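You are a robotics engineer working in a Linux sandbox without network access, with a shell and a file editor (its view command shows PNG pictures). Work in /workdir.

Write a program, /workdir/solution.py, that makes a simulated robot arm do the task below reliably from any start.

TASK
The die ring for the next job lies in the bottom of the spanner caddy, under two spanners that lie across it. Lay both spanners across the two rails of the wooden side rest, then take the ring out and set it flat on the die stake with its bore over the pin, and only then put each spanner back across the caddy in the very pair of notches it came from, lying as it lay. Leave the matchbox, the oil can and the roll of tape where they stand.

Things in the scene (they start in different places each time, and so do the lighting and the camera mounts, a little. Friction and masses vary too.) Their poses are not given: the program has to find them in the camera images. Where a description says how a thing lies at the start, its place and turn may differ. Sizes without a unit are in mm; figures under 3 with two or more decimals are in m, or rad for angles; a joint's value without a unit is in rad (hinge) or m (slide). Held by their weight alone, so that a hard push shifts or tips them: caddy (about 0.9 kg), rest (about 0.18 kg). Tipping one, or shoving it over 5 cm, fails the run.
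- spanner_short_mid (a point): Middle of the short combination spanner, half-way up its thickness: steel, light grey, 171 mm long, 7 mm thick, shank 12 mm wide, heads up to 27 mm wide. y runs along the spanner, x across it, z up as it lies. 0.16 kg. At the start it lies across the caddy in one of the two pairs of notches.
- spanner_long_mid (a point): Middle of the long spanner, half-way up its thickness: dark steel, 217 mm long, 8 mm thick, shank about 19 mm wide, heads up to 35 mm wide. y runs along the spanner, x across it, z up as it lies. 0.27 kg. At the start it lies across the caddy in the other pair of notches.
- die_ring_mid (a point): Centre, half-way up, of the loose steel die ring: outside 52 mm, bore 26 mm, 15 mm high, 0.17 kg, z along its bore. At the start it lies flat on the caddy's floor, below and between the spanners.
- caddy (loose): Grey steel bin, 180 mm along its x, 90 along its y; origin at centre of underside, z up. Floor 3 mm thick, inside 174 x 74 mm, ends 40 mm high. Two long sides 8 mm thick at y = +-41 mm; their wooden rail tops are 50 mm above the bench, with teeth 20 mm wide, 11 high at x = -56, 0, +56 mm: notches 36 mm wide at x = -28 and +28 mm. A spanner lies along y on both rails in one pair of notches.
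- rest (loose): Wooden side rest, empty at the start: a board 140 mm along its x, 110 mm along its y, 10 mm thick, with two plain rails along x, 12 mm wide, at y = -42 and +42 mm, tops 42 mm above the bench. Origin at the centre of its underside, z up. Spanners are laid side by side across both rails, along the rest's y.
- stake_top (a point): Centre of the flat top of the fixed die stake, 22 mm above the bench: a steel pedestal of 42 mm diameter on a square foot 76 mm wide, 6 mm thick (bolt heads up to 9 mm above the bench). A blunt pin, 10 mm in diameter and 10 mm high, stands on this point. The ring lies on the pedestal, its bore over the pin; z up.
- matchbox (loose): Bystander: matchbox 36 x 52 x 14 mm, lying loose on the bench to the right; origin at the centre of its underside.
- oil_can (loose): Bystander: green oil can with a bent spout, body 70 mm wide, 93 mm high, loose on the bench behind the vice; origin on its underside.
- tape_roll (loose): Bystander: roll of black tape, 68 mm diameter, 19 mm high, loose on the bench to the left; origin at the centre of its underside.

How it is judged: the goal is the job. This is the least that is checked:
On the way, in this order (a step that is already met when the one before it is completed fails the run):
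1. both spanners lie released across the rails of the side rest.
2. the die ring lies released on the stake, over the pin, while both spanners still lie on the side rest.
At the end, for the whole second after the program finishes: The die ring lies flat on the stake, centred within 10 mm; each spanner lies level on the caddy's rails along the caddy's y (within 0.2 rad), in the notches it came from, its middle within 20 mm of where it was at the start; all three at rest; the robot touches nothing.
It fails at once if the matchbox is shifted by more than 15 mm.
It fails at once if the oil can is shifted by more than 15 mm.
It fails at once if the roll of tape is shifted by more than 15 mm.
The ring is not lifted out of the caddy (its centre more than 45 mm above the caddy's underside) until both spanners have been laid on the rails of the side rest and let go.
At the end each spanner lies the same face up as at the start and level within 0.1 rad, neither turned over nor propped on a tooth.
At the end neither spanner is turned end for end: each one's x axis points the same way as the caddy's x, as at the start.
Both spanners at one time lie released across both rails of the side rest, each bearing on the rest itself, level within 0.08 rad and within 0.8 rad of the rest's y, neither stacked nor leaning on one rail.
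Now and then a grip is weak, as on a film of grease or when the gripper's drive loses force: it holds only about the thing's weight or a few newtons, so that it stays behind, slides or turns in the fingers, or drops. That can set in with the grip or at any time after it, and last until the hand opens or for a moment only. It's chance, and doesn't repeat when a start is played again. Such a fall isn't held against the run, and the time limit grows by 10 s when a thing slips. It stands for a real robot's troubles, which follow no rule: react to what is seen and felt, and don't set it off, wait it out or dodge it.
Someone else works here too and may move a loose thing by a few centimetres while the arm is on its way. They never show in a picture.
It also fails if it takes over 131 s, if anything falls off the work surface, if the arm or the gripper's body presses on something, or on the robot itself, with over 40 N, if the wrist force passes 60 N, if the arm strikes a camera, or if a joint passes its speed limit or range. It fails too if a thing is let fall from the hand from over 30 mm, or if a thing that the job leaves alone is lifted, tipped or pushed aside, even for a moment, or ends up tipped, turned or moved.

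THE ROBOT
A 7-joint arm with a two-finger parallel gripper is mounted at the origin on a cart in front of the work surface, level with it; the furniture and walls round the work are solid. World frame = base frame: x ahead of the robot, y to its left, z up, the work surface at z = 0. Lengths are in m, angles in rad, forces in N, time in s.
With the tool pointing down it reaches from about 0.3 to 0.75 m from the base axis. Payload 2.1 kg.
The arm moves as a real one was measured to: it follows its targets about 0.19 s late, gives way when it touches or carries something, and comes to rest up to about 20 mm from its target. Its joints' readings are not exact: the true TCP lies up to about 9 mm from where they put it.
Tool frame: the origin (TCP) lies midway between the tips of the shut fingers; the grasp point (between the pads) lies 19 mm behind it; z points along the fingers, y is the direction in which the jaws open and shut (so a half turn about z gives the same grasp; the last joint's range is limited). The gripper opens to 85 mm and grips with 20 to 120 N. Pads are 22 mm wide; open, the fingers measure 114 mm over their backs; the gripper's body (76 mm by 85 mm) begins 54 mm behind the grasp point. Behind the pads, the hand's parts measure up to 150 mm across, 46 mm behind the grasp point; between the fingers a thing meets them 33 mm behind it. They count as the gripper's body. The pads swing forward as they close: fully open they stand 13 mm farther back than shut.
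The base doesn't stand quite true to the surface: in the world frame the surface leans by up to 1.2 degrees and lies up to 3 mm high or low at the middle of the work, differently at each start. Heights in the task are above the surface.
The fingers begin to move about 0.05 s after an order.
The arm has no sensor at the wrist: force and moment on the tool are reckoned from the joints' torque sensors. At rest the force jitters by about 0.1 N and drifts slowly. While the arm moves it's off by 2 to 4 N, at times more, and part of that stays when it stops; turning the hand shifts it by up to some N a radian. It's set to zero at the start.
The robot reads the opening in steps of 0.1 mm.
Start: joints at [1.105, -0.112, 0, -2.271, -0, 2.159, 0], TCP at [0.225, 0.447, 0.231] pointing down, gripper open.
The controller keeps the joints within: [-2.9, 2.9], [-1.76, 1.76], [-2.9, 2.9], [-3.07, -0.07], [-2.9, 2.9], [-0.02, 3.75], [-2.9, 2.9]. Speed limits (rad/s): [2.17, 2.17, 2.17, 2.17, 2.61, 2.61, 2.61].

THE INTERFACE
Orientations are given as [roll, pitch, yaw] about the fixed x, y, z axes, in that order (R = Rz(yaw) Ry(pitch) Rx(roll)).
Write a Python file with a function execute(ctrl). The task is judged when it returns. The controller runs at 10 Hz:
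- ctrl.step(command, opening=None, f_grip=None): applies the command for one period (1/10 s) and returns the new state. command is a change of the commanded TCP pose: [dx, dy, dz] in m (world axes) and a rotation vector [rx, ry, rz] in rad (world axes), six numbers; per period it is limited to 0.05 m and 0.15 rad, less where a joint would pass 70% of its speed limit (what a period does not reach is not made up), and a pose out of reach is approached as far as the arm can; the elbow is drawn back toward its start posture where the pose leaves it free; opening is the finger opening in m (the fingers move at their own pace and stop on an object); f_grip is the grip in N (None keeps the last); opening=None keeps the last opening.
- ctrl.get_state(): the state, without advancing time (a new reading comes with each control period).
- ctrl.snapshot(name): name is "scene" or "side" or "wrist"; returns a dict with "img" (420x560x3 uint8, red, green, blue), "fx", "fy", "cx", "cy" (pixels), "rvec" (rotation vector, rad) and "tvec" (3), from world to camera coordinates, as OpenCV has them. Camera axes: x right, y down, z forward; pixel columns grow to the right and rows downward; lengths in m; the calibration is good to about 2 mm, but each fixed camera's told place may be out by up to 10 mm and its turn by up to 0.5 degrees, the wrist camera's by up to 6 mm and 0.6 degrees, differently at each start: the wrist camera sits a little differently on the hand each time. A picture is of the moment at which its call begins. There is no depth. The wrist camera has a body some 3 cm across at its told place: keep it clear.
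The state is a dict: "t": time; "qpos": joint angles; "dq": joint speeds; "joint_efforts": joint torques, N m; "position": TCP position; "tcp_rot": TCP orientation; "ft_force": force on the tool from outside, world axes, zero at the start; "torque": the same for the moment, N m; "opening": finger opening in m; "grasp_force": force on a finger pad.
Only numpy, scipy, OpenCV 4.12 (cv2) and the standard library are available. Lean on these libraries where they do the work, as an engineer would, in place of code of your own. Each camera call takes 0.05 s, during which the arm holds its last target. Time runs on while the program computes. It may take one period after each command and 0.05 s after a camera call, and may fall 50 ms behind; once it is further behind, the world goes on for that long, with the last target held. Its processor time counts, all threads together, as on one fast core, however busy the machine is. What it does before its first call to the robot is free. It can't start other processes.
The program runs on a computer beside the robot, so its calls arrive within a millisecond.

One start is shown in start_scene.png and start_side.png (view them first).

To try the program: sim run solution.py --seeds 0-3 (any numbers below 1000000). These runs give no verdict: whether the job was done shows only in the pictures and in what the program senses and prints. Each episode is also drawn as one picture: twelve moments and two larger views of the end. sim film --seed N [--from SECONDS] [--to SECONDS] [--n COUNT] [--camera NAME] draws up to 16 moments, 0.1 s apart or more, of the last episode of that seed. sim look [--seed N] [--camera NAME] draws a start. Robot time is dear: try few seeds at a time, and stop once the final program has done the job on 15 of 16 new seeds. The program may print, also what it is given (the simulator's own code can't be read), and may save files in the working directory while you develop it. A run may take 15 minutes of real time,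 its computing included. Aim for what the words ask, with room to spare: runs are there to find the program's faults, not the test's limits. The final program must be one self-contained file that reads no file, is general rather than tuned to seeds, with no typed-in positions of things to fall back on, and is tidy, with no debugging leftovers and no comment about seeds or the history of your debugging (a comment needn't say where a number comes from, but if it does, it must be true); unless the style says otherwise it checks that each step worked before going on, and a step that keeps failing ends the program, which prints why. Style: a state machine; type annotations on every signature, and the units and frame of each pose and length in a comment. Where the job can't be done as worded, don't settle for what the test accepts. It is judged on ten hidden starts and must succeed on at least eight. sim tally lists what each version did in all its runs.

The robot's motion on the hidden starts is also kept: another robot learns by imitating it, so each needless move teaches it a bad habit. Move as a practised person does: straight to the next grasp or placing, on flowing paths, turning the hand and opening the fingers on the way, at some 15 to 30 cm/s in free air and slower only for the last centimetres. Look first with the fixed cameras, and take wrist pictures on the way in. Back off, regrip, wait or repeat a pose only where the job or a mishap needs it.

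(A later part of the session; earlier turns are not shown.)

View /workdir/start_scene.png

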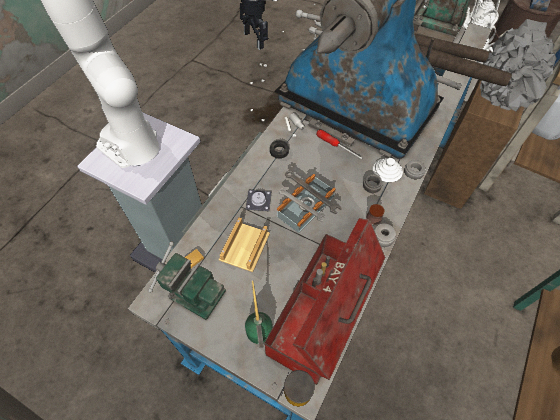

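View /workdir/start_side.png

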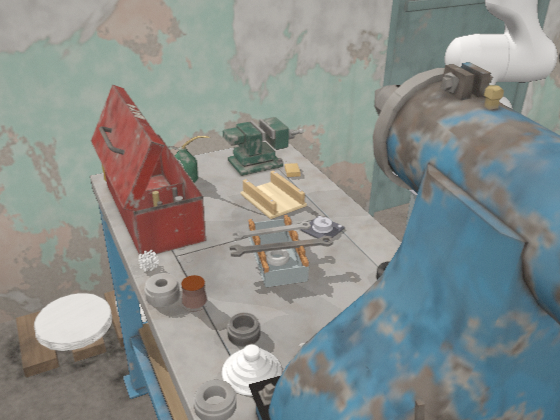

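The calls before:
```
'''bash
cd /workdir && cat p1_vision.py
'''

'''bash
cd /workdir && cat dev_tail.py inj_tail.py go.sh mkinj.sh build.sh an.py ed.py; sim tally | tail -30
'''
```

```text
from __future__ import annotations

import copy
import itertools
from collections import Counter, deque
from dataclasses import dataclass, replace
from enum import Enum, auto
from typing import Any, Callable, Iterable, Sequence

import cv2
import numpy as np
from numpy.lib.stride_tricks import sliding_window_view
from scipy.spatial import cKDTree
from scipy.spatial.transform import Rotation

Array = np.ndarray

cv2.setNumThreads(1)


# ------------------------------------------------------------------ geometry

@dataclass(frozen=True)
class Pose:
    """A frame given in a parent frame: rotation matrix R and origin p in m."""
    R: Array
    p: Array

    def __matmul__(self, other: Pose) -> Pose:
        return Pose(self.R @ other.R, self.R @ other.p + self.p)

    def inv(self) -> Pose:
        return Pose(self.R.T, -self.R.T @ self.p)

    def apply(self, points: Array) -> Array:
        """Points (m) in this frame -> points (m) in the parent frame."""
        return points @ self.R.T + self.p

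    def shifted(self, by: Sequence[float]) -> Pose:
        """The same pose moved by a vector in m, parent frame."""
        return Pose(self.R, self.p + np.asarray(by))

    @property
    def yaw(self) -> float:
        """Heading of the x axis about the parent's z, rad."""
        return float(np.arctan2(self.R[1, 0], self.R[0, 0]))

    @property
    def tilt(self) -> float:
        """Angle between the z axis and the parent's z, rad."""
        return float(np.arccos(np.clip(self.R[2, 2], -1.0, 1.0)))


def turn(rotvec: Sequence[float]) -> Array:
    """Rotation vector (rad) -> rotation matrix."""
    return cv2.Rodrigues(np.asarray(rotvec, float))[0]


def rotvec_of(R: Array) -> Array:
    """Rotation matrix -> rotation vector (rad)."""
    return Rotation.from_matrix(R).as_rotvec()


def flat(x: float, y: float, z: float, yaw: float = 0.0) -> Pose:
    """A level pose at x, y, z (m) with the given yaw (rad), in the parent frame."""
    return Pose(turn([0.0, 0.0, yaw]), np.array([x, y, z], float))


def wrap(angle: float) -> float:
    """An angle in rad, brought into [-pi, pi)."""
    return (angle + np.pi) % (2 * np.pi) - np.pi


def rectangle(x: float, y: float, half_x: float, half_y: float) -> Array:
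    """Anticlockwise corners of a rectangle from its centre and half sizes, m."""
    return np.array([[-1, -1], [1, -1], [1, 1], [-1, 1]]) * [half_x, half_y] + [x, y]


def circle(x: float, y: float, radius: float, count: int = 32) -> Array:
    """Anticlockwise polygon on a circle from its centre and radius, m."""
    angle = np.linspace(0, 2 * np.pi, count, endpoint=False)
    return np.stack([x + radius * np.cos(angle), y + radius * np.sin(angle)], 1)


def at_height(points: Array, z: float) -> Array:
    """Planar points (m) raised to the height z (m) of their frame."""
    return np.column_stack([points, np.full(len(points), z)])


def box(centre: Sequence[float], half: Sequence[float]) -> Array:
    """The eight corners of a box from its centre and half sizes, m."""
    return np.array(list(itertools.product((-1, 1), repeat=3))) * half + centre


def along_edges(polygon: Array, spacing: float, closed: bool = True, fewest: int = 1) -> tuple[Array, Array]:
    """Points about `spacing` (m) apart on a polygon's sides, and the unit tangents there."""
    points, tangents = [], []
    for a, b in zip(polygon, np.roll(polygon, -1, 0) if closed else polygon[1:]):
        length = np.linalg.norm(b - a)
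        count = max(fewest, round(length / spacing))
        points.append(a + np.outer((np.arange(count) + 0.5) / count, b - a))
        tangents.append(np.tile((b - a) / length, (count, 1)))
    return np.vstack(points), np.vstack(tangents)


# -------------------------------------------------------------------- vision

class Cue(Enum):
    """What marks a shape's outline in a picture."""
    WARM = auto()    # redder inside than outside (wood); shadows do not change this
    COOL = auto()    # bluer inside than outside
    EDGE = auto()    # any step in colour or brightness (bare steel)


@dataclass(frozen=True)
class Prism:
    """A polygon drawn out from z0 to z1; m, in its shape's frame. Holes run clockwise."""
    polygon: Array
    z0: float
    z1: float

    def corners(self) -> Array:
        return np.vstack([at_height(self.polygon, self.z0), at_height(self.polygon, self.z1)])


class Shape:
    """The outline of a thing made of prisms, sampled for matching against pictures."""

    def __init__(self, prisms: list[Prism], cue: Cue, spacing: float, fewest: int = 1) -> None:
        self.prisms, self.cue = prisms, cue
        sampled = [along_edges(prism.polygon, spacing, fewest=fewest) for prism in prisms]
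        # Samples on the upper and lower rims, m, shape's frame.
        self.upper = np.vstack([at_height(s[0], prism.z1) for s, prism in zip(sampled, prisms)])
        self.lower = np.vstack([at_height(s[0], prism.z0) for s, prism in zip(sampled, prisms)])
        self.tangents = at_height(np.vstack([s[1] for s in sampled]), 0.0)
        self.outward = np.cross(self.tangents, [0.0, 0.0, 1.0])

    def outline(self, pose: Pose, view: View) -> tuple[Array, Array]:
        """Points (m) and tangents, shape's frame, of the edges seen with the shape at `pose` (world)."""
        facing = np.sum((pose.inv().apply(view.pose.p) - self.upper) * self.outward, 1) > 0
        points = np.where(facing[:, None], self.lower, self.upper)
        if self.cue is Cue.EDGE:
            return (np.vstack([points, self.upper[facing]]),
                    np.vstack([self.tangents, self.tangents[facing]]))
        own = view.silhouette(pose.apply(prism.corners()) for prism in self.prisms)
        pixels, normals = view.project_edges(pose, points, self.tangents)
        free = sample(own, pixels + 1.5 * normals, cv2.INTER_NEAREST) == 0
        return points[free], self.tangents[free]


def sample(image: Array, pixels: Array, how: int = cv2.INTER_LINEAR) -> Array:
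    """Values of an image at pixel coordinates of shape (n, 2) or (n, m, 2); 0 outside it."""
    grid = np.atleast_3d(pixels.reshape(len(pixels), -1, 2)).astype(np.float32)
    return cv2.remap(image, grid, None, how).reshape(pixels.shape[:-1] + image.shape[2:])


class View:
    """One picture with its camera's pose (world frame, m) and the channels used for matching."""
    NOISE = np.array([0.0012, 0.005], np.float32)   # slope per pixel that counts as an edge, by channel

    def __init__(self, shot: dict[str, Any], correction: Pose = flat(0, 0, 0)) -> None:
        """`correction` is the true camera frame within the told one."""
        self.told = Pose(turn(shot["rvec"]), np.asarray(shot["tvec"], float)).inv()
        self.pose = self.told @ correction
        self.focal = np.array([shot["fx"], shot["fy"]])
        self.centre = np.array([shot["cx"], shot["cy"]])
        self.rgb = cv2.GaussianBlur(shot["img"].astype(np.float32), (0, 0), 0.7)
        red, green, blue = cv2.split(self.rgb)
        total = red + green + blue + 20.0
        self.channels = cv2.merge([(red - blue) / total, np.sqrt(total / 100.0)])   # warmth, brightness
        self.clear = np.ones(red.shape, np.uint8)   # 0 where something hides the scene

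    def project(self, points: Array) -> Array:
        """World points (m) -> pixels."""
        local = (points - self.pose.p) @ self.pose.R
        return local[..., :2] / np.maximum(local[..., 2:], 0.01) * self.focal + self.centre

    def on_plane(self, pixels: Array, z: float) -> Array:
        """Pixels -> world x, y (m) where their rays meet the height z (m)."""
        rays = at_height((pixels - self.centre) / self.focal, 1.0) @ self.pose.R.T
        return self.pose.p[:2] + rays[:, :2] * (z - self.pose.p[2]) / rays[:, 2:]

    def project_edges(self, pose: Pose, points: Array, tangents: Array) -> tuple[Array, Array]:
        """Pixels and outward unit normals of edge points (m) of a shape at `pose` (world)."""
        pixels = self.project(pose.apply(points))
        along = self.project(pose.apply(points + 1e-4 * tangents)) - pixels
        along /= np.linalg.norm(along, axis=1, keepdims=True)
        return pixels, np.stack([-along[:, 1], along[:, 0]], 1)

    def silhouette(self, solids: Iterable[Array]) -> Array:
        """Mask of convex solids, each given by its corners (world frame, m)."""
        mask = np.zeros_like(self.clear)
        for corners in solids:
            pixels = np.clip(self.project(corners), -2000, 2000)
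            cv2.fillConvexPoly(mask, cv2.convexHull(np.int32(np.round(pixels * 8))), 1, shift=3)
        return mask

    def without(self, mask: Array) -> View:
        """This view without the pixels of a mask and those next to them."""
        view = copy.copy(self)
        view.clear = self.clear & (1 - cv2.dilate(mask, np.ones((5, 5), np.uint8)))
        return view

    def behind(self, solids: Iterable[Array]) -> View:
        """This view without the pixels that convex solids (world frame, m) hide."""
        return self.without(self.silhouette(solids))


@dataclass(frozen=True)
class Match:
    """A fitted pose (world frame, m) and the share of the outline that was found there."""
    pose: Pose
    across_x: float   # share found of the visible edges that fix the shape's x
    across_y: float   # the same for its y
    seen: float       # share of the outline that was in view

    @property
    def score(self) -> float:
        return min(self.across_x, self.across_y)

    @property
    def total(self) -> float:
        return self.across_x + self.across_y


def find_edges(view: View, pixels: Array, normals: Array, cue: Cue, reach: int) -> tuple[Array, Array, Array]:
    """Look `reach` pixels to each side of each point: the edge's offset, whether found, whether in view."""
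    steps = np.arange(-reach - 2, reach + 3)
    line = pixels[:, None] + steps[None, :, None] * normals[:, None]
    along = (normals[:, ::-1] * [1, -1])[:, None]
    profile = sum(sample(view.channels, line + k * along) for k in (-1.5, 0, 1.5)) / 3
    slope = (profile[:, 2:] - profile[:, :-2]) / (2 * View.NOISE)
    if cue is Cue.EDGE:
        strength, least = np.linalg.norm(slope, axis=2), 2.5
    elif cue is Cue.WARM:
        strength, least = -slope[..., 0], 10.0
    else:
        strength, least = slope[..., 0], 3.0
    before, here, after = strength[:, :-2], strength[:, 1:-1], strength[:, 2:]
    peak = (here >= before) & (here > after) & (here > least)
    merit = peak * np.sqrt(np.abs(here)) * np.exp(-0.5 * (steps[2:-2] / (0.7 * reach)) ** 2)
    rows, best = np.arange(len(pixels)), merit.argmax(1)
    a, b, c = before[rows, best], here[rows, best], after[rows, best]
    offset = best - reach + np.clip(0.5 * (a - c) / np.minimum(a - 2 * b + c, -1e-6), -0.5, 0.5)
    visible = sample(view.clear, line[:, reach - 1:reach + 6], cv2.INTER_NEAREST).all(1)
    return offset, peak.any(1) & visible, visible


def fit_edges(view: View, points: Array, tangents: Array, cue: Cue, guess: Pose, slack: Array,
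              reaches: Sequence[int]) -> Match:
    """Robust Gauss-Newton fit of edge points (m, shape's frame) to the picture.

    `slack` is how far the pose may stray from `guess`: x, y, z in m and three turns in rad, shape's frame.
    """
    def pose_of(change: Array) -> Pose:
        return guess @ Pose(turn(change[3:]), change[:3])

    change = np.zeros(6)
    for reach in reaches:
        pixels, normals = view.project_edges(pose_of(change), points, tangents)
        offset, found, visible = find_edges(view, pixels, normals, cue, reach)
        moved = [view.project(pose_of(change + 1e-5 * axis).apply(points)) for axis in np.eye(6)]
        jacobian = np.sum((np.array(moved) - pixels) * normals, 2).T / 1e-5
        step = np.zeros(6)
        for scale in (0.7 * reach, 0.4 * reach, 0.25 * reach, 0.25 * reach):
            weight = 0.5 * found / (1 + ((offset - jacobian @ step) / scale) ** 2) ** 2
            step = np.linalg.solve(jacobian.T * weight @ jacobian + np.diag(slack ** -2.0),
                                   jacobian.T * weight @ offset - change / slack ** 2)
        change = change + step
    close = max(1.2, 0.0009 * view.focal[0] / np.linalg.norm(guess.p - view.pose.p))   # pixels
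    hit = found & (np.abs(offset - jacobian @ step) < close)
    shares = [np.sum(hit * w) / (np.sum(visible * w) + 1.0) for w in (tangents[:, 1] ** 2, tangents[:, 0] ** 2)]
    return Match(pose_of(change), shares[0], shares[1], float(visible.mean()))


def fit(view: View, shape: Shape, guess: Pose, slack: Array, reaches: Sequence[int] = (6, 4, 3)) -> Match:
    """Refine the pose (world frame) of a shape that lies within a few pixels of `guess`."""
    return fit_edges(view, *shape.outline(guess, view), shape.cue, guess, slack, reaches)


def edge_field(channels: Array, cue: Cue, blur: float) -> Array:
    """Edge direction in each cell as a complex number up to 1 in size; its angle is doubled for Cue.EDGE."""
    smooth = cv2.GaussianBlur(channels, (0, 0), 0.7) / View.NOISE
    slope = (cv2.Sobel(smooth, -1, 1, 0) + 1j * cv2.Sobel(smooth, -1, 0, 1)) / 8
    if cue is Cue.EDGE:
        raw, knee = np.sum(slope ** 2, 2), 4.0
    elif cue is Cue.WARM:
        raw, knee = -slope[..., 0], 15.0
    else:
        raw, knee = slope[..., 0], 4.0
    raw = raw / (np.abs(raw) + knee)
    return cv2.GaussianBlur(raw.real, (0, 0), blur) + 1j * cv2.GaussianBlur(raw.imag, (0, 0), blur)


def correlate(edges: Array, cells: Array, normals: Array, cue: Cue, reach: Array) -> Array:
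    """How well edge points (cells, normals) agree with an edge field, for each shift within +-reach cells."""
    direction = (normals[:, 0] - 1j * normals[:, 1]) ** (2 if cue is Cue.EDGE else 1)
    # Scarce edge directions count for more, so that a long shape is also pinned along its length.
    weight = 1 / np.sqrt(np.sum(np.abs(normals @ normals.T) ** 8, 1))
    windows = sliding_window_view(edges, tuple(2 * reach[::-1] + 1))
    corner = np.clip(np.round(cells).astype(int) - reach, 0, np.array(windows.shape[1::-1]) - 1)
    factor = (direction * weight / weight.sum()).astype(np.complex64)
    return np.tensordot(factor, windows[corner[:, 1], corner[:, 0]], 1).real


def search(view: View, shape: Shape, guess: Pose, reach: Sequence[float], turns: Iterable[float],
           cell: float) -> list[tuple[float, Pose]]:
    """The best place of a shape for each turn (rad, about world z), best first, with scores.

    The picture is rectified into cells of `cell` m and scanned `reach` m (world x, y) around `guess`.
    """
    z = guess.apply(shape.upper)[:, 2].mean()
    shifts = np.ceil(np.asarray(reach) / cell).astype(int)
    half = shifts + int((np.linalg.norm(shape.upper[:, :2], axis=1).max() + 0.015) / cell)
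    origin = guess.p[:2] - half * cell
    x, y = np.meshgrid(*(origin[k] + cell * np.arange(2 * half[k] + 1) for k in (0, 1)))
    pixels = view.project(np.stack([x, y, np.full_like(x, z)], 2))
    clear = cv2.erode(sample(view.clear, pixels, cv2.INTER_NEAREST), np.ones((5, 5), np.uint8))
    edges = (edge_field(sample(view.channels, pixels), shape.cue, 0.7) * clear).astype(np.complex64)
    found = []
    for angle in turns:
        pose = Pose(turn([0, 0, angle]) @ guess.R, guess.p)
        points, tangents = shape.outline(pose, view)
        cells = (view.on_plane(view.project(pose.apply(points)), z) - origin) / cell
        normals = np.cross(tangents @ pose.R.T, [0.0, 0.0, 1.0])[:, :2]
        _, score, _, where = cv2.minMaxLoc(correlate(edges, cells, normals, shape.cue, shifts))
        found.append((score, pose.shifted([*((where - shifts) * cell), 0.0])))
    return sorted(found, key=lambda entry: -entry[0])


# -------------------------------------------------------- shapes (m, own frames)

CADDY_RAIL, CADDY_TOOTH, REST_BOARD, REST_RAIL = 0.050, 0.061, 0.010, 0.042   # heights above the bench
CADDY_FLOOR, STAKE_TOP, PIN_TOP, RING_HEIGHT, RING_WIDTH = 0.003, 0.022, 0.032, 0.015, 0.052

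CADDY = Shape([Prism(rectangle(0, y, 0.090, 0.004), 0.032, CADDY_RAIL) for y in (-0.041, 0.041)]
              + [Prism(rectangle(x, y, 0.0093, 0.004), CADDY_RAIL, CADDY_TOOTH - 0.002)
                 for x in (-0.056, 0, 0.056) for y in (-0.041, 0.041)], Cue.WARM, 0.005, fewest=5)
REST = Shape([Prism(rectangle(0, 0, 0.070, 0.055), 0.0, REST_BOARD)]
             + [Prism(rectangle(0, y, 0.070, 0.006), REST_BOARD, REST_RAIL) for y in (-0.042, 0.042)],
             Cue.WARM, 0.005)
# The stake's foot as it shows in a picture; its origin is on the bench.
STAKE = Shape([Prism(rectangle(0, 0, 0.0374, 0.0374), 0.0, 0.006)], Cue.COOL, 0.004)
# The ring's edges as they show in a picture: its rims are rounded.
RING = Shape([Prism(circle(0, 0, 0.0259, 48), -0.0053, 0.0038),
              Prism(circle(0, 0, 0.0151, 32)[::-1], -0.0058, 0.008)], Cue.EDGE, 0.004)
SPOUT = Shape([Prism(rectangle(0.045, 0, 0.040, 0.003), -0.001, 0.001)], Cue.WARM, 0.003)   # x along it

CAN_RADIUS, CAN_TOP, SPOUT_ROOT, SPOUT_LENGTH, SPOUT_RISE = 0.037, 0.10, 0.085, 0.10, 0.53   # m; rise in rad
TOOLBOX_TOP, VICE_TOP, CLUTTER_TOP, TAPE_TOP = 0.112, 0.135, 0.05, 0.019


def spanner_shape(length: float, thickness: float) -> Shape:
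    """A combination spanner (sizes in m) about its middle, with the open end toward +y."""
    half = np.array([[8.8, -108.5], [15.85, -95.5], [8.05, -81.2], [8.05, 80], [17.6, 91.6], [14.5, 103],
                     [11, 108.5], [8.5, 107], [8.5, 97]]) * length / 217
    outer = np.vstack([half, [[0, 95.5 * length / 217]], half[::-1] * [-1, 1]])
    bore = circle(0, -95.9 * length / 217, 8.15 * length / 217, 20)[::-1]
    return Shape([Prism(polygon, -thickness / 2, thickness / 2) for polygon in (outer, bore)], Cue.EDGE, 0.003)


# ---------------------------------------------------------- the hand (tool frame, m)

FINGER_LINK = 0.057
PAD_TIP = 0.0036   # the pads' corners in the picture lie this far behind the fingertips


def pad_setback(opening: float) -> float:
    """How far (m) the fingertips stand behind the TCP at an opening (m)."""
    shut = -0.107   # rad, the finger link's angle with the hand shut
    return FINGER_LINK * (np.cos(shut) - np.cos(np.arcsin(np.sin(shut) + opening / 2 / FINGER_LINK)))


def hand_solids(opening: float) -> list[Array]:
    """Corners (tool frame, m) of convex pieces that cover what the wrist camera sees of the hand."""
    y, z = opening / 2, -pad_setback(opening) - PAD_TIP
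    finger = [box([0, y + 0.0037, z - 0.019], [0.0115, 0.0042, 0.0195]),
              box([0, y + 0.009, z - 0.034], [0.014, 0.008, 0.017]),
              np.vstack([box([0, y + 0.021, z - 0.056], [0.019, 0.021, 0.008]),
                         box([0, 0.045, -0.10], [0.019, 0.03, 0.005])])]
    return finger + [piece * [1, -1, 1] for piece in finger] + [box([0, 0, -0.09], [0.014, 0.08, 0.012])]


def pad_edges(opening: float) -> tuple[Array, Array]:
    """Points (tool frame, m) and tangents on the pad edges that face the wrist camera."""
    y, z, near, far = opening / 2, -pad_setback(opening) - PAD_TIP, -0.011, 0.011
    inner, outer = y + 0.0016, y + 0.0066   # the light metal strip behind the rubber
    lines = [([near, inner, z - 0.035], [near, inner, z - 0.001], 0.002),
             ([near, outer, z - 0.035], [near, outer, z - 0.001], 0.002),
             ([near, inner + 0.0005, z], [near, outer - 0.0005, z], 0.0007),
             ([near + 0.002, y, z], [far - 0.002, y, z], 0.002),
             ([far, y, z - 0.002], [far, y, z - 0.025], 0.002)]
    sampled = [along_edges(np.array([a, b]) * [1, side, 1], spacing, closed=False)
               for a, b, spacing in lines for side in (-1, 1)]
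    return np.vstack([s[0] for s in sampled]), np.vstack([s[1] for s in sampled])


def find_hand(view: View, told_tool: Pose, opening: float) -> Match:
    """Where the tool frame (world) appears to be, from the finger pads in a wrist picture."""
    points, tangents = pad_edges(opening)
    pixels, normals = view.project_edges(told_tool, points, tangents)
    reach = np.array([24, 24])
    low, high = np.int32(pixels.min(0)) - reach - 4, np.int32(pixels.max(0)) + reach + 5
    edges = edge_field(view.channels[low[1]:high[1], low[0]:high[0]], Cue.EDGE, 1.0)
    shift = cv2.minMaxLoc(correlate(edges, pixels - low, normals, Cue.EDGE, reach))[3] - reach
    depth = view.pose.inv().apply(told_tool.apply(points))[:, 2].mean()
    guess = told_tool.shifted(view.pose.R @ [*(shift * depth / view.focal), 0.0])
    return fit_edges(view, points, tangents, Cue.EDGE, guess, np.array([0.004] * 3 + [0.006] * 3), (5, 3, 2, 2))
```

```text

# ---- development recorder
import pickle, time, traceback, os
class Rec:
    def __init__(s,c): s.c=c; s.log=[]; s.pics=[]; s.job=None; s.ev=[]; s.t=time.process_time(); s.cpu=[]
    def get_state(s): return s.c.get_state()
    def note(s):
        j=s.job
        if j is None: return {}
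        w=j.world
        return {'things':{t.name:(t.pose.R,t.pose.p,t.seen_at) for t in w.fixtures+w.parts},'grasp':(j.grasp.R,j.grasp.p),'ref':j.arm.reference.copy(),'bias':j.arm.bias.copy(),'state':s.ev[-1][1] if s.ev else '','me':list(j.mount_errors),'level':w.level.copy(),'holding':j.holding,'part':j.part.name}
    def step(s,cmd,opening=None,f=None):
        n=s.note(); n['cpu']=time.process_time()-s.t
        if s.pics and 'after' not in s.pics[-1]:
            for p in s.pics[-2:]: p.setdefault('after',n)
        cmd,opening,f=inject(s,cmd,opening,f)
        st=s.c.step(cmd,opening,f); n.update(st); n['cmd']=cmd; s.log.append(n); s.t=time.process_time(); return st
    def snapshot(s,name):
        c=s.c.snapshot(name); d=dict(c); d['name']=name; d['s']=s.log[-1] if s.log else s.c.get_state(); s.pics.append(d); return c
def inject(s,cmd,opening,f): return cmd,opening,f
def execute(ctrl):
    r=Rec(ctrl); out=[]
    try:
        j=Job(r); r.job=j
        for n in ('choose','reach','grip','carry','put_back','release','check','find','leave'):
            def mk(n,f):
                def g():
                    r.ev.append((j.arm.now,n,j.part.name)); 
                    if n=='release':
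                        l=j.target.pose.inv()@j.arm.tool@j.grasp.inv(); out.append('%.0fs %s g(%.0f %.0f %.2f) d(%.1f %.1f %.1f) spot(%.0f %.0f)'%(j.arm.now,j.part.name[:1],*(j.grasp.inv().p[[0,2]]*1e3),np.pi-j.grasp.tilt,*((l.p-j.spot.p)*1e3),*(j.spot.p[:2]*1e3)))
                    return f()
                return g
            setattr(j,n,mk(n,getattr(j,n)))
        j.run(); print('DONE')
    except Abort as e: print('ABORT',e)
    except Exception: print(traceback.format_exc()[-900:])
    print(' | '.join(out))
    if r.job:
        w=j.world; m=np.median([(j.mount@Pose(turn(e[3:]),e[:3]).inv()@j.mount.inv()).p for e in j.mount_errors],0)*1e3 if j.mount_errors else None
        fin=[(w.caddy.pose.inv()@p.pose).p[:2]-p.home.p[:2] for p in w.spanners if p.home]+[(w.stake.pose.inv()@w.ring.pose).p[:2]]
        print('end',np.round(np.ravel(fin)*1e3,1),'mount',None if m is None else np.round(m[:3],1),'maxcpu %.2f'%max(n['cpu'] for n in r.log[1:]))
    d='runs/r%d'%(time.time()*1000); os.mkdir(d); print(d[-6:],'caddy',w.caddy.pose.p[:2].round(2),'rest',w.rest.pose.p[:2].round(2))
    for i,p in enumerate(r.pics): np.save(d+'/%d.npy'%i,p.pop('img'))
    pickle.dump((r.log,r.pics,r.ev),open(d+'/log.pkl','wb'))
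import random
rng=random.Random(time.time())
MODE='MODE_'
def inject(s,cmd,opening,f):
    j=s.job
    if j is None: return cmd,opening,f
    if not hasattr(s,'plan'):
        keys=[('long spanner','rest'),('short spanner','rest'),('long spanner','caddy'),('short spanner','caddy')]
        s.plan={k:rng.uniform(.05,.9) for k in [rng.choice(keys),('ring','stake')]}; s.did=0
        if MODE=='turn':
            pg=j.plan_grasp; gr=j.grip; ang={k:rng.choice([-1,1])*rng.uniform(.12,.4) for k in s.plan}; s.plan={}; print(ang)
            def tw(): return Pose(turn([0,ang.get((j.part.name,j.target.name),0),0]),np.zeros(3))
            def plan(): pg(); j.grasp=j.grasp@tw()
            def grip():
                r=gr(); j.grasp=Pose(j.grasp.R@tw().R.T,j.grasp.p); ang.pop((j.part.name,j.target.name),0); return r
            j.plan_grasp=plan; j.grip=grip
    if not s.ev: return cmd,opening,f
    k=(j.part.name,j.target.name)
    if s.did:
        s.did-=1
        if s.did==0: return cmd,0.,f
    elif k in s.plan and s.ev[-1][1]=='carry':
        a=j.picked_at.p[:2]; b=(j.target.pose@j.spot).p[:2]; u=np.linalg.norm(j.arm.actual[:2]-a)/np.linalg.norm(b-a)
        if u>s.plan[k]: s.did=2; print('inject %.1f %s %.2f'%(j.arm.now,k,s.plan.pop(k))); return cmd,j.held_width+.004,f
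    return cmd,opening,f
sim run ${2:-dev.py} --seeds $1 | grep -v "drawn, picture" | sed 's/(forces smoothed.*limit)//; s/ of it while the program computed//' | grep -v "printed:"
cat dev.py inj_tail.py | sed "s/MODE_/$1/" > inj.py
sed -i "s/for n in ('choose'/inject(r,0,0,0)\n        for n in ('choose'/" inj.py
cat p0_doc.py p1_vision.py p2_world.py p3_job.py > solution.py
cat solution.py dev_tail.py > dev.py
from util import *
from solution import *
import glob,sys
def run(k=-1):
    d=sorted(glob.glob('runs/r*'))[k] if isinstance(k,int) else glob.glob('runs/r*'+k)[0]
    log,pics,ev=pickle.load(open(d+'/log.pkl','rb'))
    for i,p in enumerate(pics): p['img']=np.load(d+'/%d.npy'%i,mmap_mode='r')
    return log,pics,ev
SH={'caddy':CADDY,'rest':REST,'stake':STAKE,'ring':RING,'long spanner':spanner_shape(.217,.008),'short spanner':spanner_shape(.171,.007)}
def vw(p):
    me=p.get('after',{}).get('me')
    if p['name']!='wrist' or not me: return View(p)
    e=np.median(me,0); return View(p,Pose(turn(e[3:]),e[:3]))
def sheet(pics,t0,t1,n=12,name='a.png',cols=4,S=1):
    ps=[p for p in pics if t0<=p['s']['t']<=t1 and 'after' in p and p['name']=='wrist']
    ps=[ps[i] for i in sorted(set(np.linspace(0,len(ps)-1,n).round().astype(int)))]; out=[]
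    for p in ps:
        v=vw(p); im=cv2.resize(np.array(p['img']),None,fx=S,fy=S); t=p['s']['t']
        for k,(R,q,seen) in p['after']['things'].items():
            if seen<0: continue
            P,T=SH[k].outline(Pose(R,q),v)
            for u in v.project(Pose(R,q).apply(P))[::1 if S>1 else 2]: cv2.circle(im,tuple(np.int32(np.clip(u+.5,-999,999)*S)),1,(0,255,0) if seen>=t-.01 else (255,0,0),-1)
        cv2.putText(im,'%.2f %s'%(t,p['after']['state']),(5,20),0,.6,(0,0,255),2); out.append(im[:int(370*S)])
    out+=[out[0]*0]*(-len(out)%cols)
    save(name,np.vstack([np.hstack(out[j:j+cols]) for j in range(0,len(out),cols)]))
def table(log,t0,t1,thing=None):
    np.set_printoptions(precision=1)
    for n in log:
        if t0<=n['t']<=t1: print('%.2f'%n['t'],n['state'][:5],n['position']*1e3,(n['ref'][:3]-n['position'])*1e3,n['ft_force'],'%.1f %.0f'%(n['opening']*1e3,n['grasp_force']),*([n['things'][thing][1]*1e3,'%.1f'%(n['t']-n['things'][thing][2])] if thing else []))
def plot(log,name='b.png'):
    t=np.array([n['t'] for n in log]); P=np.array([n['position'] for n in log]); W=1800; im=np.full((900,W,3),255,np.uint8)
    sp=np.r_[0,np.linalg.norm(np.diff(P,axis=0),axis=1)/np.diff(t)]; F=np.array([n['ft_force'] for n in log]); X=t/t[-1]*W
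    for s in range(int(t[-1])+1): cv2.line(im,(int(s/t[-1]*W),0),(int(s/t[-1]*W),900),(225,225,225)); cv2.putText(im,str(s),(int(s/t[-1]*W),895),0,.4,(0,0,0))
    for y,c in ((300-(P[:,2])*1500,(0,0,255)),(150-P[:,1]*400,(0,150,0)),(150-(P[:,0]-.55)*400,(255,0,0)),(580-sp*900,(0,0,0)),(760-F[:,2]*10,(200,0,200)),(880-np.array([n['opening'] for n in log])*1000,(0,150,150))):
        cv2.polylines(im,[np.int32(np.c_[X,y])],False,c,1,cv2.LINE_AA)
    for y in (580,490,400,310,760): cv2.line(im,(0,y),(W,y),(200,200,200))
    save(name,im)
def zoom(pics,ts,thing,name='a.png',S=4,r=75,cols=4,shape=None):
    out=[];raw=[]
    for t in ts:
        p=min((p for p in pics if p['name']=='wrist' and 'after' in p),key=lambda p:abs(p['s']['t']-t)); v=vw(p); R,q,_=p['after']['things'][thing]; ps=Pose(R,q)
        c=np.clip(np.int32(v.project(q))-r,0,[560-2*r,420-2*r]); im=cv2.resize(np.array(p['img'][c[1]:c[1]+2*r,c[0]:c[0]+2*r]),None,fx=S,fy=S,interpolation=cv2.INTER_CUBIC); raw.append(im.copy())
        P,T=SH[thing].outline(ps,v)
        for u in v.project(ps.apply(P)): cv2.circle(im,tuple(np.int32((u-c+.5)*S)),1,(255,0,0),-1)
        out.append(im)
    save(name,np.vstack([np.hstack(raw),np.hstack(out)]))
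MOUNT=Pose(Rotation.from_euler('xyz',[-.2714,.001,-1.571]).as_matrix(),np.array([-.06697,.00066,-.14123]))
def mview(p):
    v=vw(p); T=v.told@MOUNT.inv(); return v.behind(T.apply(s) for s in hand_solids(p['s']['opening']))
def pose_of(p,k): R,q,_=p['after']['things'][k]; return Pose(R,q)
def parts_of(p):
    return [Part(k,SH[k],np.array(sz),n,.04,pose_of(p,k)) for k,sz,n in (('long spanner',[.035,.217,.008],.018),('short spanner',[.027,.171,.007],.013))]
class F:
    def __init__(s,n): s.n=n; s.s=open(n).read()
    def __enter__(s): return s
    def __exit__(s,*a):
        if a[0] is None: open(s.n,'w').write(s.s)
    def r(s,a,b):
        assert s.s.count(a)==1,(s.s.count(a),a); s.s=s.s.replace(a,b)
    def cut(s,a,b,new):
        i=s.s.index(a); j=s.s.index(b,i) if b else len(s.s); s.s=s.s[:i]+new+s.s[j:]
versions 1-1: 2 runs
version 2, probe.py: 16 runs, on seeds 0-15; peak wrist force 0 N, highest fall 0 mm, largest shift of a thing to be left alone 0 mm
version 3, probe2.py: 1 runs, on seeds 0; peak wrist force 2 N, highest fall 0 mm, largest shift of a thing to be left alone 0 mm
version 4, dev.py: 1 runs, on seeds 0; peak wrist force 14 N, highest fall 0 mm, largest shift of a thing to be left alone 5 mm
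version 5, dev.py: 1 runs, on seeds 0; peak wrist force 16 N, highest fall 0 mm, largest shift of a thing to be left alone 310 mm
version 6, dev.py: 2 runs, on seeds 0-1; peak wrist force 28 N, highest fall 0 mm, largest shift of a thing to be left alone 8 mm
version 7, dev.py: 5 runs, on seeds 1-5; peak wrist force 14 N, highest fall 6 mm, largest shift of a thing to be left alone 7 mm
version 8, dev.py: 6 runs, on seeds 4-9; peak wrist force 10 N, highest fall 0 mm, largest shift of a thing to be left alone 6 mm
version 9, probe3.py: 2 runs, on seeds 6-7; peak wrist force 1 N, highest fall 0 mm, largest shift of a thing to be left alone 0 mm
version 10, dev.py: 8 runs, on seeds 6-13; peak wrist force 15 N, highest fall 3 mm, largest shift of a thing to be left alone 9 mm
version 11, inj.py: 1 runs, on seeds 14; peak wrist force 11 N, highest fall 37 mm, largest shift of a thing to be left alone 4 mm
version 12, inj.py: 1 runs, on seeds 15; peak wrist force 11 N, highest fall 72 mm, largest shift of a thing to be left alone 318 mm
version 13, inj.py: 6 runs, on seeds 15-20; peak wrist force 60 N, highest fall 77 mm, largest shift of a thing to be left alone 340 mm
The program as it stands hasn't run.
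```

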